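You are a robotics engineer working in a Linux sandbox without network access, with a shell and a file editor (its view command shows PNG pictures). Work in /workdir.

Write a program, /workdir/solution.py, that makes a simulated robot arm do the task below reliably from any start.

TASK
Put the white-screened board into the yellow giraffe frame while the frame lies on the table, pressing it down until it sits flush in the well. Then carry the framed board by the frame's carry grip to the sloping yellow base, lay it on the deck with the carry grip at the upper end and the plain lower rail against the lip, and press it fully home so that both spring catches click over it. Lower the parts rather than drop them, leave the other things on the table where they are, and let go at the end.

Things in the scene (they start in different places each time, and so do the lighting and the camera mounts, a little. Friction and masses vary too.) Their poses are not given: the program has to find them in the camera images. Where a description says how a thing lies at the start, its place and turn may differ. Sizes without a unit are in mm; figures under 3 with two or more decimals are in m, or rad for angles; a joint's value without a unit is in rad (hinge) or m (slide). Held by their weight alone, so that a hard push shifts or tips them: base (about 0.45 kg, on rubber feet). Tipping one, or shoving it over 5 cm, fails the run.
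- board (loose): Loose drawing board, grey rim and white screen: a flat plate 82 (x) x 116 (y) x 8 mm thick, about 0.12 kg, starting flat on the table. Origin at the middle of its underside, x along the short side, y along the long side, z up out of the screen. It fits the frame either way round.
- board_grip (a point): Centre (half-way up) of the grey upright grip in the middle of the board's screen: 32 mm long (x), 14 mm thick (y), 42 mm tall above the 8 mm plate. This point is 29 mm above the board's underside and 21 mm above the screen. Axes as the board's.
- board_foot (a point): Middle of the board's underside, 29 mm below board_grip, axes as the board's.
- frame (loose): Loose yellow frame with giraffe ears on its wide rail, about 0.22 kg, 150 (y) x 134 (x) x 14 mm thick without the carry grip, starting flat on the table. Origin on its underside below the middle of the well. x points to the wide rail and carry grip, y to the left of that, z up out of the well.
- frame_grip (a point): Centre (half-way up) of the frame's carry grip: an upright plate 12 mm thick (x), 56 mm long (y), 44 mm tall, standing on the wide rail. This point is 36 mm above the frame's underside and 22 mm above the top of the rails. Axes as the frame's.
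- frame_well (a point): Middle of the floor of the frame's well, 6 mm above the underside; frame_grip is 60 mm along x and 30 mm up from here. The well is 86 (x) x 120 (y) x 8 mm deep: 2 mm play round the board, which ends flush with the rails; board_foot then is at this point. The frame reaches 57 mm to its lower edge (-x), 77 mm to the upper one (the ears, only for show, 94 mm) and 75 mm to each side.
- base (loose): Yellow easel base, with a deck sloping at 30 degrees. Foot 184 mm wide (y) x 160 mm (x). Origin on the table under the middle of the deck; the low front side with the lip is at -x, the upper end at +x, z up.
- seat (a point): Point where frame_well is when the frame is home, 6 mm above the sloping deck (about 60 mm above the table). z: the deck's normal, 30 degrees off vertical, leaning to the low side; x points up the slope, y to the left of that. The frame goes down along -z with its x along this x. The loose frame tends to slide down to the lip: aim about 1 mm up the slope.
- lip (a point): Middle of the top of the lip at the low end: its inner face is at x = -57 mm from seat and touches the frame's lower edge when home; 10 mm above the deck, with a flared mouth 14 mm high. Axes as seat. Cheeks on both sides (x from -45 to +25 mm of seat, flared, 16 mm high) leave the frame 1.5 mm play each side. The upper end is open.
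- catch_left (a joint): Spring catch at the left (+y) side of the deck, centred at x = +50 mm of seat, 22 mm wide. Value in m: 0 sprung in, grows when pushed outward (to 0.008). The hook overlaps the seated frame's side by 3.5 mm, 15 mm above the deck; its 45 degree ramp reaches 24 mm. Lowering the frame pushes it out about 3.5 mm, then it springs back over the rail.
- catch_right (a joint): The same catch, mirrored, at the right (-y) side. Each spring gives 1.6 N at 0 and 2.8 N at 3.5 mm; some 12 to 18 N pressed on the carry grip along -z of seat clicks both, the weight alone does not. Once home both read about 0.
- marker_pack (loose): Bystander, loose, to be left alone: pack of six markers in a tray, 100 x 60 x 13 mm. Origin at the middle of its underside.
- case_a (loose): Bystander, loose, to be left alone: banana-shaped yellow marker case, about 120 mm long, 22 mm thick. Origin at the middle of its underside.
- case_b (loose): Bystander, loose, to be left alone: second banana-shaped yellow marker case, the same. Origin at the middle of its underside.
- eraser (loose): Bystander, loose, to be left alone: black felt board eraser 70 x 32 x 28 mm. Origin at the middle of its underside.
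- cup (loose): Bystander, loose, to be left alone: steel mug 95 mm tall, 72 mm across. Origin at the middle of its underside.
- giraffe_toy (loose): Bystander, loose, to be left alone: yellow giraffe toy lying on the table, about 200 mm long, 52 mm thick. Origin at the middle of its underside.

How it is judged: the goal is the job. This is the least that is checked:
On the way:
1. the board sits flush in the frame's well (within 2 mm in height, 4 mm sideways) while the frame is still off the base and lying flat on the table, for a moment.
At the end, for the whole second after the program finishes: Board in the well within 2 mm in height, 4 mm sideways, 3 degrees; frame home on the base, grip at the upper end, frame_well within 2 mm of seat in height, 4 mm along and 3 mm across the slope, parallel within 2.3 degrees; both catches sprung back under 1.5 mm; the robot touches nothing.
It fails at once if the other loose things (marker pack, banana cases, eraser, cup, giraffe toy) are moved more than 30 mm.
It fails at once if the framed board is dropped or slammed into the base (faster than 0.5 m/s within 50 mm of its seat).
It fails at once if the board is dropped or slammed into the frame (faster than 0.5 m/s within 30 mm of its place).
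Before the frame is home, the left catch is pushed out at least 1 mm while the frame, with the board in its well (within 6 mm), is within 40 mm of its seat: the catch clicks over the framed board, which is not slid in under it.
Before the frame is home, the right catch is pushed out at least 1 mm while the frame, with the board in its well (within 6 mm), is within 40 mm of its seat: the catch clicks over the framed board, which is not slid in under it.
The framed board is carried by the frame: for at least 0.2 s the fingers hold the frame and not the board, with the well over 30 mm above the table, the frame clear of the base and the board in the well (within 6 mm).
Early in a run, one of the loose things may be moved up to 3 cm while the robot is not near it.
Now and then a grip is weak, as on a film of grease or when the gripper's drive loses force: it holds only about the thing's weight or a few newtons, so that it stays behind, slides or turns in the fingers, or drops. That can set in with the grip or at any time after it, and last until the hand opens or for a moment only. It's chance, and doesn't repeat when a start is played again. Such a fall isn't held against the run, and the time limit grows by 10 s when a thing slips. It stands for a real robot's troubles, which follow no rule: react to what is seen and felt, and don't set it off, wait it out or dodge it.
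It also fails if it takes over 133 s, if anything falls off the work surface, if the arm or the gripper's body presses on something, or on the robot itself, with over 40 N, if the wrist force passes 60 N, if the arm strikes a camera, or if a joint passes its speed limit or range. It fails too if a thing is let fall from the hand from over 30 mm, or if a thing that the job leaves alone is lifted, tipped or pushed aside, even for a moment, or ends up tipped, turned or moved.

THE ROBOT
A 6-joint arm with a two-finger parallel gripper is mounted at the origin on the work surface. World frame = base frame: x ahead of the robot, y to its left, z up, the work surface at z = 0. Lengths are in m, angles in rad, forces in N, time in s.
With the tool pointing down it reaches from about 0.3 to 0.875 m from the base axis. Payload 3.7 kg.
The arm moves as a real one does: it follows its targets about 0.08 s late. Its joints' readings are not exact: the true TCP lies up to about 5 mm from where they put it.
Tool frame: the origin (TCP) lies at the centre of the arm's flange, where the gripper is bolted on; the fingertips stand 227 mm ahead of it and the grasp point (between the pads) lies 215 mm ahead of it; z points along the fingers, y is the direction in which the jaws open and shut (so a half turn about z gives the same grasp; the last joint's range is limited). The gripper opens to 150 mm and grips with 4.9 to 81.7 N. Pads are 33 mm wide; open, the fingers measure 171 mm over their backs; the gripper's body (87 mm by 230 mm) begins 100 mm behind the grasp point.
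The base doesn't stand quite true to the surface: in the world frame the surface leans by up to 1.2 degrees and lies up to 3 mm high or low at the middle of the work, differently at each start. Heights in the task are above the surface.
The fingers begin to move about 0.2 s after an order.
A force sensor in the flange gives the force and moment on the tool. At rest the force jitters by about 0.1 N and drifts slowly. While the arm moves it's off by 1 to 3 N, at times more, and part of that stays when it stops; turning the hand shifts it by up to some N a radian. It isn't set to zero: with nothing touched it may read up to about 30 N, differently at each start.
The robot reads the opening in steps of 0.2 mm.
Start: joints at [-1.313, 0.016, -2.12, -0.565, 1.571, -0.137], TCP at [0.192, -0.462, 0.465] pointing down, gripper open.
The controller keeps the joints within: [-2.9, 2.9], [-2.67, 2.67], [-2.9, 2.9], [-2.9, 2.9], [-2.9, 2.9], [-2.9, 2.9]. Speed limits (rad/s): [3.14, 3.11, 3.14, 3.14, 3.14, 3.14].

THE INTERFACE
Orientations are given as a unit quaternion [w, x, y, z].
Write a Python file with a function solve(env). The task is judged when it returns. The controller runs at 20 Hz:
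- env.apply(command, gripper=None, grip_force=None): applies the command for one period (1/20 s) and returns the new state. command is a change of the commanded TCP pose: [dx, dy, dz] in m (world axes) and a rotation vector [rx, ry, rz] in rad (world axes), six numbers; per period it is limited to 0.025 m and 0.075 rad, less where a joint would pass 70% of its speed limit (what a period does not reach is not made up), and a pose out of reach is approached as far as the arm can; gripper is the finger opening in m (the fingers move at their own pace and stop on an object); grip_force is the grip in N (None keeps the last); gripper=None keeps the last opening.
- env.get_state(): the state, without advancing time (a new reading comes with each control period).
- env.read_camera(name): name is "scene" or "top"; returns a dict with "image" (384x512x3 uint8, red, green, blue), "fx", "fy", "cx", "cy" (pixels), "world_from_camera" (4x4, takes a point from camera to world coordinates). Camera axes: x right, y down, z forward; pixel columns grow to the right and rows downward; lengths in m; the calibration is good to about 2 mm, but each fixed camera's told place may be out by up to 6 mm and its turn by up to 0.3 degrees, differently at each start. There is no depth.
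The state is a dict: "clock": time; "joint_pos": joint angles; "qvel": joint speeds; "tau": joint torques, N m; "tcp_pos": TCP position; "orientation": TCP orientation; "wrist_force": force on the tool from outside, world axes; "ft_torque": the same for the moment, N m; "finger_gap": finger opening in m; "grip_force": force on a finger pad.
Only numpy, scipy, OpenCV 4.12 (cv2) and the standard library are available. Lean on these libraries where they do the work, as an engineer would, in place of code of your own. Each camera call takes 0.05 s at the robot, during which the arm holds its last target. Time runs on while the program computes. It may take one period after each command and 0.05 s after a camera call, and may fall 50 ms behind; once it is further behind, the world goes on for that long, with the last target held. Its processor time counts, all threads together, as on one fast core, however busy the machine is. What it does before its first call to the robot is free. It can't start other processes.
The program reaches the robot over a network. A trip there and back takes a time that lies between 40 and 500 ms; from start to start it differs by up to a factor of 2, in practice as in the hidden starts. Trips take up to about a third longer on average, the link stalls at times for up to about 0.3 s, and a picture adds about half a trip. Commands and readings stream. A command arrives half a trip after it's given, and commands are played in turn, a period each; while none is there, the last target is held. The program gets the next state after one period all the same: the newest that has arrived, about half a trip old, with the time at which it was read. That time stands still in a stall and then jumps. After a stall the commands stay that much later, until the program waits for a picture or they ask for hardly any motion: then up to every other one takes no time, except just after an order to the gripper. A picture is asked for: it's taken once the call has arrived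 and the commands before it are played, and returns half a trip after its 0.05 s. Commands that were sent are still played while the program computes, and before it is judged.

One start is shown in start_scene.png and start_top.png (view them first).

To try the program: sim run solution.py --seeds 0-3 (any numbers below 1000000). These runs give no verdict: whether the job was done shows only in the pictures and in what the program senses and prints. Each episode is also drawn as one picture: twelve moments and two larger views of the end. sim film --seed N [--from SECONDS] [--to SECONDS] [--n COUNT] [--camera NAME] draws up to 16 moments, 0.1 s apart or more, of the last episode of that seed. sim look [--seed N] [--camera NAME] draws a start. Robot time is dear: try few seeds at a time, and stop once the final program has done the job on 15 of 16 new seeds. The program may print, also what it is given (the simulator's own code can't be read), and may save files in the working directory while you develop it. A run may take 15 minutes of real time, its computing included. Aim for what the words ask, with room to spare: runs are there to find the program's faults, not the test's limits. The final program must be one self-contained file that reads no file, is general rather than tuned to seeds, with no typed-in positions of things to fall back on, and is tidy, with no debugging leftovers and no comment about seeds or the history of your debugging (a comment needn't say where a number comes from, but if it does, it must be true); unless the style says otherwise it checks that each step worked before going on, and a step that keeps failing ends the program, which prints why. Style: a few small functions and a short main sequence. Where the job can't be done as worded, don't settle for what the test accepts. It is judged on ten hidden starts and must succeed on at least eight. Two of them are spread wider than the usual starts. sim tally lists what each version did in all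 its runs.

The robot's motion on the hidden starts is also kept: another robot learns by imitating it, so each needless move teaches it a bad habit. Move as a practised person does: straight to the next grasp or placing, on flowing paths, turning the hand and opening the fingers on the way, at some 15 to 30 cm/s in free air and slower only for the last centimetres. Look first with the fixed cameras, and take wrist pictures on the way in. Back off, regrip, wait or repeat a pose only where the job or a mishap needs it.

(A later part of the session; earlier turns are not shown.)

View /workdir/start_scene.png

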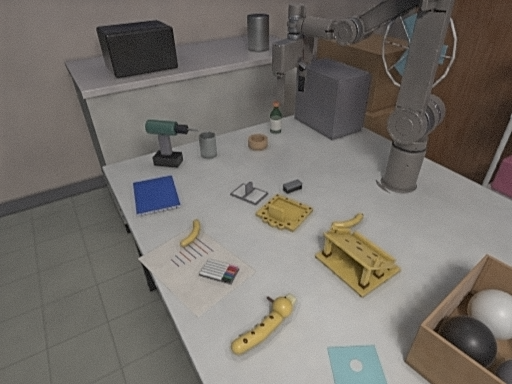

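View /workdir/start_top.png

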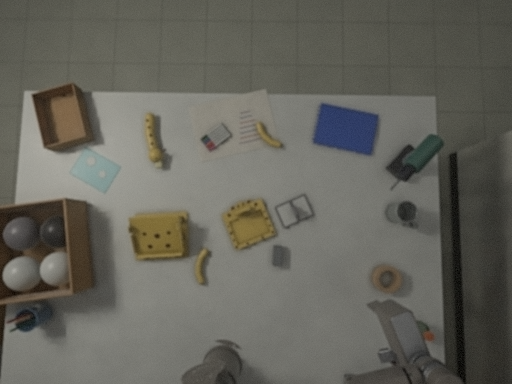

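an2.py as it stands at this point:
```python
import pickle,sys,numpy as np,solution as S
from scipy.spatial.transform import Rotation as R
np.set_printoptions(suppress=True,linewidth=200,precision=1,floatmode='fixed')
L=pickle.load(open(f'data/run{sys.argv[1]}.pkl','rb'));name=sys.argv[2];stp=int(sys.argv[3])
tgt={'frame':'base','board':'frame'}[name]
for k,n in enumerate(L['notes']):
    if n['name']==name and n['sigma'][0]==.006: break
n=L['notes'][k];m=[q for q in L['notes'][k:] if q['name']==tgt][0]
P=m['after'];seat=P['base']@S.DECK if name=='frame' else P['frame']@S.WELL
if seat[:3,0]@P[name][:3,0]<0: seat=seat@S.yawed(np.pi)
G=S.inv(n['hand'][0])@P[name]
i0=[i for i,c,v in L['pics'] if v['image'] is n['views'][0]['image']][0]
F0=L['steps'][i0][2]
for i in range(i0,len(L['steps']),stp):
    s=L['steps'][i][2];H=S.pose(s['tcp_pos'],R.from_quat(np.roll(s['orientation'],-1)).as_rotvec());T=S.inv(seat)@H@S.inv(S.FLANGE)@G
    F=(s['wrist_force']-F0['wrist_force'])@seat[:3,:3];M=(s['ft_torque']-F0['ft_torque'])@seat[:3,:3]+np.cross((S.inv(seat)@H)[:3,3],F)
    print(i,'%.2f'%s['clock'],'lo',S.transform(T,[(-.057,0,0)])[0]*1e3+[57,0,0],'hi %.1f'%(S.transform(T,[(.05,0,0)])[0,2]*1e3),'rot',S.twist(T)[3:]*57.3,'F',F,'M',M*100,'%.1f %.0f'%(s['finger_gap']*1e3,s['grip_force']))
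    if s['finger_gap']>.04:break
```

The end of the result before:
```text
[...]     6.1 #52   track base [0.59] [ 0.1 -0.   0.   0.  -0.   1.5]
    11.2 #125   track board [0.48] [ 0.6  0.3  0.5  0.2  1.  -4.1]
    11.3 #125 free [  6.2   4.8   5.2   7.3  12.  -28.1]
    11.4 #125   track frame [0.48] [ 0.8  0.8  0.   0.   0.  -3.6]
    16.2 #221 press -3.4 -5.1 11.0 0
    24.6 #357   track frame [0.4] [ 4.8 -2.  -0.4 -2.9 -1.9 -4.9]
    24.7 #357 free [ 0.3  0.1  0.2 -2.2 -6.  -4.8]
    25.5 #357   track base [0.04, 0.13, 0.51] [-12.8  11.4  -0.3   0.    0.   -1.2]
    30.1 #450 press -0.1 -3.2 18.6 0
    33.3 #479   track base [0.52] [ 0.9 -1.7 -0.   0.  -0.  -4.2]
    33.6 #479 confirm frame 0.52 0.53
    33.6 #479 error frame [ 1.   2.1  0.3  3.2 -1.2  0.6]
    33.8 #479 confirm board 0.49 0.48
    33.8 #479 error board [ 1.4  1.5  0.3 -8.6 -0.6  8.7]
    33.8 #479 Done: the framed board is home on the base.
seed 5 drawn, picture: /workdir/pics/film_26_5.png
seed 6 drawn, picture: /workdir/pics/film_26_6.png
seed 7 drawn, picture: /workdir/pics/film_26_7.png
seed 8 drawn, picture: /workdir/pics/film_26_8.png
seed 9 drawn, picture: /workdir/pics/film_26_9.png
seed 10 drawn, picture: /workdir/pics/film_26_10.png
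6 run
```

```bash
cd /workdir; sim film --seed 5 --from 21 --to 52 --n 16; f=$(ls -t pics/part* | head -1); cp $f z2.png; python3 an2.py 9 frame 5 | tail -n +4;  python3 an2.py 6 frame 5 | tail -n +4; python3 an2.py 8 frame 3;  python3 - <<'E'
import pickle,numpy as np
np.set_printoptions(precision=2,suppress=True)
for s in (0,1,2,3,4,6,7,8,9,10):
    L=pickle.load(open(f'data/run{s}.pkl','rb'));q=np.array([x[2]['joint_pos'] for x in L['steps']]);p=np.array([x[2]['tcp_pos'] for x in L['steps']])
    i=np.argmax(q[:,3]*0+np.array([-(1-2*(x[2]['orientation'][1]**2+x[2]['orientation'][2]**2)) for x in L['steps']])*-1)
    print(s,L['notes'][-1]['parts']['base'][:2,3],q[i],p[i],q.min(0),q.max(0))
E
```

View /workdir/pics/film_26_8.png

View /workdir/z2.png

```text
picture: /workdir/pics/part_2_5.png
441 32.98 lo [ 5.2  0.4 38.3] hi 42.1 rot [ 0.1 -2.0 -0.4] F [ 1.7 -0.2  1.7] M [ 4.3 26.9 -1.3] 11.9 55
446 33.23 lo [ 4.9 -0.6 14.9] hi 30.4 rot [-0.0 -8.3 -0.1] F [ 0.1 -0.6 -1.5] M [16.4 37.8 -3.6] 11.9 55
451 33.48 lo [ 4.2 -0.9  4.9] hi 22.9 rot [-0.1 -9.7  0.1] F [-1.1 -2.2  0.6] M [23.2 19.0 12.2] 11.9 55
456 33.73 lo [ 5.3 -0.3  5.7] hi 22.9 rot [ 0.0 -9.3  0.1] F [-0.2 -1.8  1.1] M [ 0.6 31.3 12.6] 11.9 55
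461 33.95 lo [ 5.1 -0.4  5.6] hi 21.1 rot [ 0.0 -8.3  0.1] F [ 0.6 -2.5  1.8] M [23.8 32.8  2.7] 11.9 55
466 34.22 lo [ 5.0 -0.0  5.8] hi 19.3 rot [ 0.1 -7.2  0.1] F [-0.4 -2.6  4.8] M [47.5 -1.7  0.6] 11.9 55
471 34.47 lo [4.7 0.3 5.8] hi 18.2 rot [ 0.1 -6.6  0.1] F [ 0.1 -3.2 10.4] M [ 86.7 -23.0  -4.1] 11.9 55
476 34.71 lo [ 3.3 -0.6  5.0] hi 15.4 rot [-0.0 -5.6  0.1] F [-0.0 -2.1  4.0] M [15.6 10.7 -5.2] 11.9 55
481 34.97 lo [ 3.6 -0.4  5.3] hi 14.2 rot [-0.0 -4.8  0.1] F [ 0.3 -2.3  3.5] M [23.6 16.4 -6.9] 11.9 55
486 35.23 lo [ 3.5 -0.1  5.4] hi 12.9 rot [ 0.0 -4.0  0.1] F [-0.5 -2.4  7.0] M [ 31.0 -18.2  -8.0] 11.9 55
491 35.48 lo [ 3.2 -0.1  5.4] hi 10.8 rot [ 0.0 -2.9  0.1] F [-0.7 -2.1  7.7] M [ 53.3 -33.0  -4.7] 11.9 55
496 35.73 lo [3.4 0.1 5.7] hi 9.7 rot [ 0.1 -2.1  0.1] F [-0.4 -2.1  6.1] M [ 43.9 -30.3  -9.6] 11.9 55
501 35.98 lo [ 2.1 -0.9  4.8] hi 7.1 rot [-0.1 -1.2  0.1] F [-0.9 -1.3  1.5] M [ -9.4 -18.1  -8.5] 11.9 55
506 36.23 lo [ 2.3 -0.6  5.2] hi 5.7 rot [-0.0 -0.3  0.1] F [-0.4 -1.6  0.6] M [-3.6  8.6 -8.1] 11.9 55
511 36.45 lo [ 2.6 -0.4  5.1] hi 5.1 rot [ 0.0 -0.0  0.1] F [-1.4 -1.8  0.9] M [ 8.6 -2.6 -8.2] 11.9 55
516 36.70 lo [ 3.2 -0.2  3.1] hi 3.3 rot [ 0.0 -0.1  0.1] F [ 0.4 -4.5  9.3] M [ 61.9   3.2 -15.6] 11.9 55
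521 36.98 lo [3.9 0.3 2.0] hi 2.3 rot [ 0.1 -0.2  0.1] F [ 0.8 -5.0 12.4] M [ 90.8   4.6 -25.9] 11.9 55
526 37.23 lo [4.2 0.4 1.3] hi 1.8 rot [ 0.1 -0.2  0.1] F [ 0.9 -5.7 15.4] M [ 95.0  -6.1 -25.2] 11.9 55
531 37.47 lo [ 4.5  0.3 -0.2] hi 0.6 rot [ 0.1 -0.5 -0.0] F [ 4.6 -7.7 16.0] M [103.5  -8.4 -45.7] 11.9 55
536 37.73 lo [ 4.5  0.2 -1.2] hi -0.1 rot [ 0.1 -0.6 -0.0] F [ 5.7 -8.0 17.5] M [ 98.6 -11.8 -48.3] 11.9 55
541 37.97 lo [ 2.4  0.5 -1.9] hi -1.4 rot [ 0.2 -0.3  0.0] F [ 2.6 -0.3  2.6] M [ 5.0 24.9 -2.7] 20.2 0
546 38.23 lo [-0.0 -0.4 -2.9] hi -2.8 rot [ 0.0 -0.0  0.1] F [2.1 0.1 2.2] M [-2.1 14.1 -0.1] 43.7 0
325 23.04 lo [ 8.0 -5.8 35.0] hi 43.4 rot [-0.2 -4.5 -0.1] F [ 1.5 -0.7  1.2] M [16.7 38.5 -0.9] 11.9 55
330 23.30 lo [1.4 1.0 6.2] hi 23.6 rot [ 0.2 -9.4 -0.2] F [1.2 0.7 0.5] M [-2.3 12.5 -7.6] 11.9 55
335 23.52 lo [ 4.0 -0.1  5.6] hi 23.7 rot [ 0.0 -9.8 -0.1] F [-0.6 -0.4 -0.3] M [10.6 15.6 -0.6] 11.9 55
340 23.79 lo [4.8 0.2 6.1] hi 22.5 rot [ 0.0 -8.8 -0.1] F [-0.3  0.0  1.6] M [-1.1 18.1  1.5] 11.9 55
345 24.02 lo [4.8 0.1 6.2] hi 20.8 rot [-0.0 -7.8 -0.1] F [-0.1 -0.3  5.7] M [ 8.1 12.3  2.0] 11.9 55
350 24.28 lo [4.2 0.2 5.9] hi 18.3 rot [ 0.0 -6.7 -0.1] F [ 1.0 -0.9  2.8] M [-9.7 15.9 -2.4] 11.9 55
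355 24.53 lo [3.2 1.0 5.3] hi 15.7 rot [ 0.1 -5.6 -0.1] F [ 0.8 -0.0  1.0] M [ 2.4 13.3 -1.3] 11.9 55
360 24.80 lo [2.5 0.8 5.2] hi 13.6 rot [ 0.1 -4.5 -0.1] F [-0.8  0.0  1.8] M [ 7.1 -5.8 -1.8] 11.9 55
365 25.05 lo [2.7 0.6 5.5] hi 11.9 rot [ 0.1 -3.4 -0.1] F [0.1 0.6 1.9] M [-3.9  6.3  2.5] 11.9 55
370 25.30 lo [2.6 0.5 5.6] hi 10.1 rot [ 0.1 -2.4 -0.1] F [0.4 0.7 2.3] M [-7.0  1.1  4.8] 11.9 55
375 25.52 lo [2.4 0.5 5.6] hi 8.3 rot [ 0.1 -1.4 -0.1] F [0.3 0.5 1.0] M [2.6 6.5 2.4] 11.9 55
380 25.80 lo [2.1 0.5 5.6] hi 6.2 rot [ 0.1 -0.3 -0.1] F [0.3 0.7 1.3] M [-6.8 -1.3  2.7] 11.9 55
385 26.04 lo [2.5 0.4 4.9] hi 5.0 rot [ 0.0 -0.0 -0.0] F [-0.0  0.4  1.5] M [ 2.1 -9.9  1.6] 11.9 55
390 26.28 lo [2.1 0.4 2.4] hi 2.4 rot [ 0.1 -0.0 -0.1] F [ 0.2 -0.0  1.3] M [ 9.4 -9.6  0.9] 11.9 55
395 26.54 lo [1.9 0.6 0.6] hi 0.6 rot [ 0.1 -0.0 -0.1] F [-0.8  1.0  5.3] M [39.1  6.6  5.8] 11.9 55
400 26.80 lo [ 2.5  0.2 -0.6] hi 0.0 rot [-0.0 -0.3 -0.0] F [ 0.4  0.3 16.0] M [106.1 -11.1 -16.2] 11.9 55
405 27.05 lo [ 2.9  0.0 -1.1] hi -0.2 rot [-0.1 -0.5  0.0] F [ 0.7  1.4 20.8] M [ 92.5 -30.8 -23.3] 11.9 55
410 27.29 lo [ 2.9  0.0 -1.1] hi -0.2 rot [-0.1 -0.5  0.0] F [ 0.6  1.5 20.6] M [ 90.5 -35.3 -20.7] 11.9 55
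415 27.51 lo [ 2.9 -0.0 -1.1] hi -0.2 rot [-0.1 -0.5  0.0] F [ 1.1  0.5 14.4] M [ 26.3 -67.7  -5.7] 12.0 14
420 27.78 lo [-0.1  0.6 -2.5] hi -2.3 rot [ 0.0 -0.1 -0.0] F [1.5 0.0 3.7] M [  0.4 -15.9   1.1] 43.2 0
394 29.29 lo [ 4.9  2.7 41.0] hi 41.2 rot [-0.1 -0.1 -0.3] F [0.0 0.0 0.0] M [0.0 0.0 0.0] 11.9 55
397 30.62 lo [ 4.9  2.7 41.0] hi 41.2 rot [-0.1 -0.1 -0.3] F [0.3 0.0 0.2] M [-0.7 10.6  0.4] 11.9 55
400 30.76 lo [ 4.9  2.7 41.0] hi 41.2 rot [-0.1 -0.1 -0.3] F [0.1 0.0 0.1] M [-1.6  4.1  0.1] 11.9 55
403 30.91 lo [ 4.9  2.7 41.0] hi 41.2 rot [-0.1 -0.1 -0.3] F [0.1 0.1 0.1] M [-2.2  4.5 -0.6] 11.9 55
406 31.03 lo [ 5.0  2.7 41.0] hi 41.3 rot [-0.1 -0.1 -0.3] F [-0.2  0.2 -0.1] M [-5.8  2.0  1.7] 11.9 55
0 [0.66 0.14] [ 0.21  0.87 -2.14 -2.07  1.29  1.95] [0.54 0.17 0.31] [-1.31  0.02 -2.34 -2.07  1.29 -0.78] [ 0.21  0.87 -1.83 -0.56  1.58  1.97]
1 [0.46 0.34] [ 0.68  0.84 -2.41 -2.25  1.17  2.11] [0.34 0.34 0.3 ] [-1.31 -0.1  -2.68 -2.25  1.17 -1.2 ] [ 0.68  0.84 -2.12 -0.56  1.6   2.15]
2 [ 0.43 -0.37] [-1.04  0.82 -2.52 -2.25  2.08 -2.29] [ 0.31 -0.34  0.3 ] [-1.31 -0.34 -2.62 -2.25  1.57 -2.39] [ 0.35  0.82 -2.   -0.56  2.08  2.46]
3 [0.48 0.24] [ 0.48  0.96 -2.55 -2.59  1.27  1.94] [0.35 0.24 0.3 ] [-1.31 -0.34 -2.67 -2.59  1.27 -1.08] [ 0.48  0.96 -1.73 -0.56  1.64  2.  ]
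4 [ 0.5  -0.29] [-0.81  0.79 -2.44 -2.18  2.03 -2.24] [ 0.39 -0.28  0.31] [-1.31 -0.34 -2.62 -2.18  1.55 -2.28] [ 0.56  0.79 -1.98 -0.56  2.03  1.45]
6 [ 0.67 -0.08] [-0.32  0.86 -2.18 -2.08  1.89 -1.98] [ 0.55 -0.1   0.3 ] [-1.31  0.02 -2.33 -2.08  1.56 -2.02] [ 0.17  0.87 -1.85 -0.56  1.89  1.88]
7 [0.46 0.25] [ 0.53  0.89 -2.58 -2.49  1.18 -1.04] [0.34 0.26 0.31] [-1.31  0.02 -2.65 -2.49  1.18 -2.41] [ 0.53  0.89 -1.96 -0.56  1.58 -0.14]
8 [0.48 0.02] [-0.07  0.68 -2.74 -2.37  1.54  1.61] [0.39 0.04 0.35] [-1.31 -0.21 -2.74 -2.37  1.54 -1.84] [ 0.28  0.68 -2.12 -0.56  1.61  1.61]
9 [0.59 0.2 ] [ 0.35  0.83 -2.28 -2.14  1.22  2.02] [0.47 0.22 0.31] [-1.31 -0.34 -2.61 -2.14  1.22 -0.14] [ 0.35  0.83 -2.11 -0.56  1.57  2.06]
10 [0.58 0.22] [ 0.28  0.89 -2.33 -2.32  1.49 -1.45] [0.46 0.2  0.3 ] [-1.31 -0.02 -2.39 -2.33  1.49 -1.47] [ 0.28  0.89 -1.89 -0.56  1.68  2.17]
```

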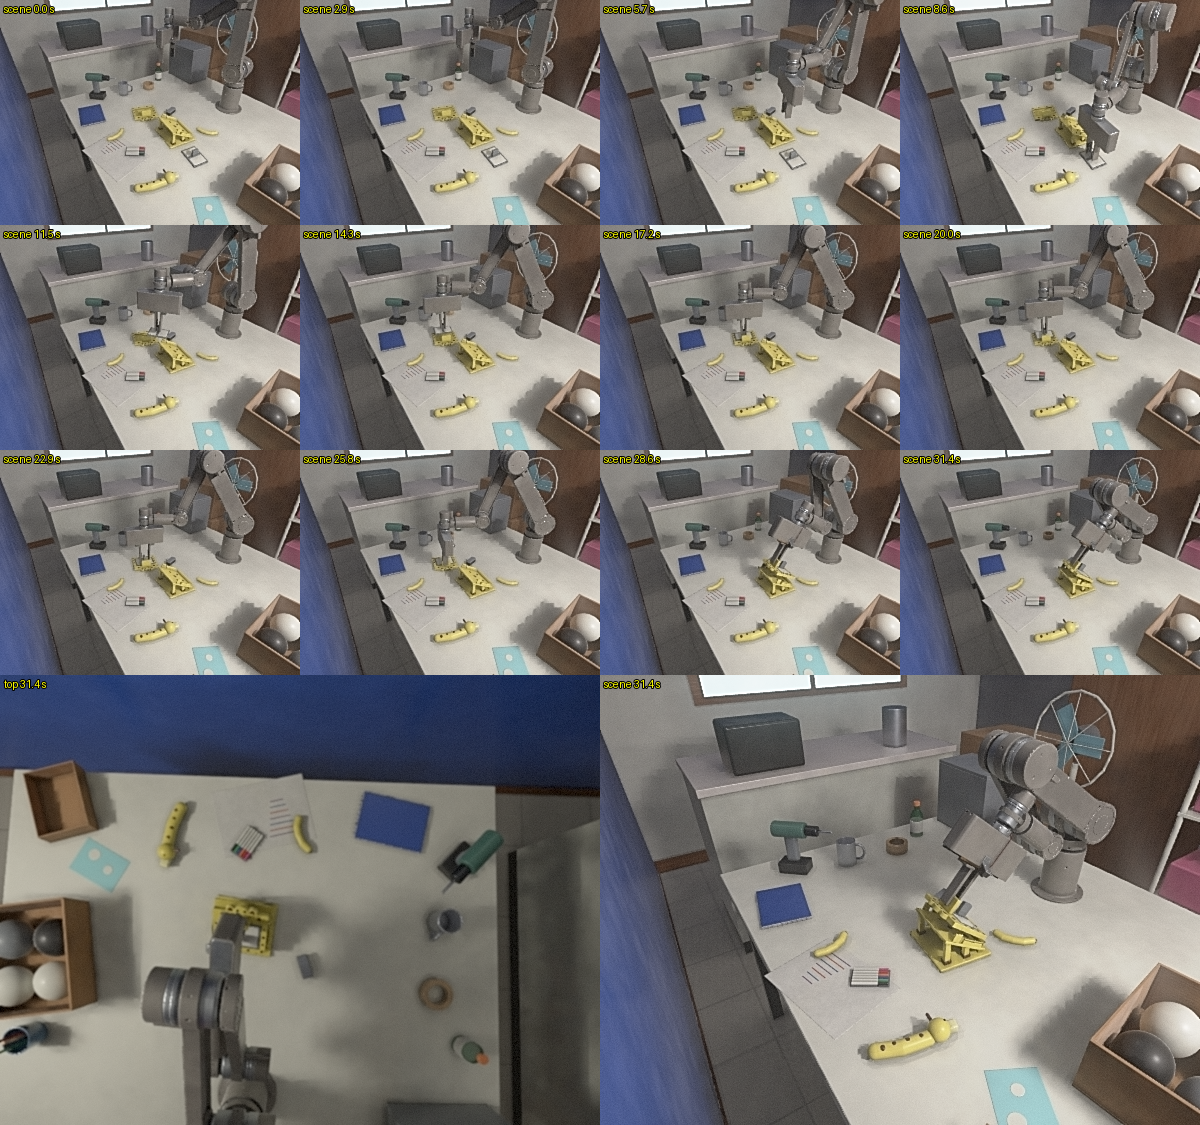

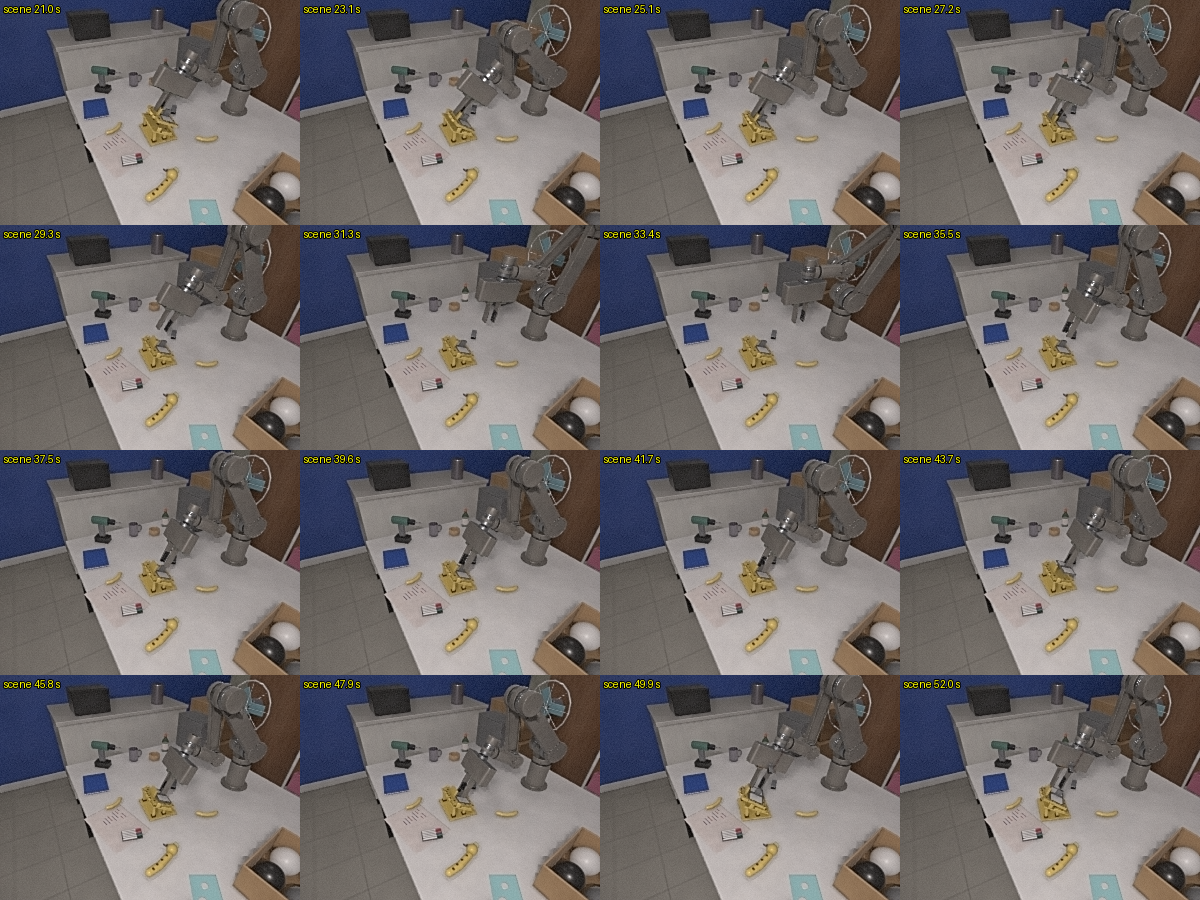

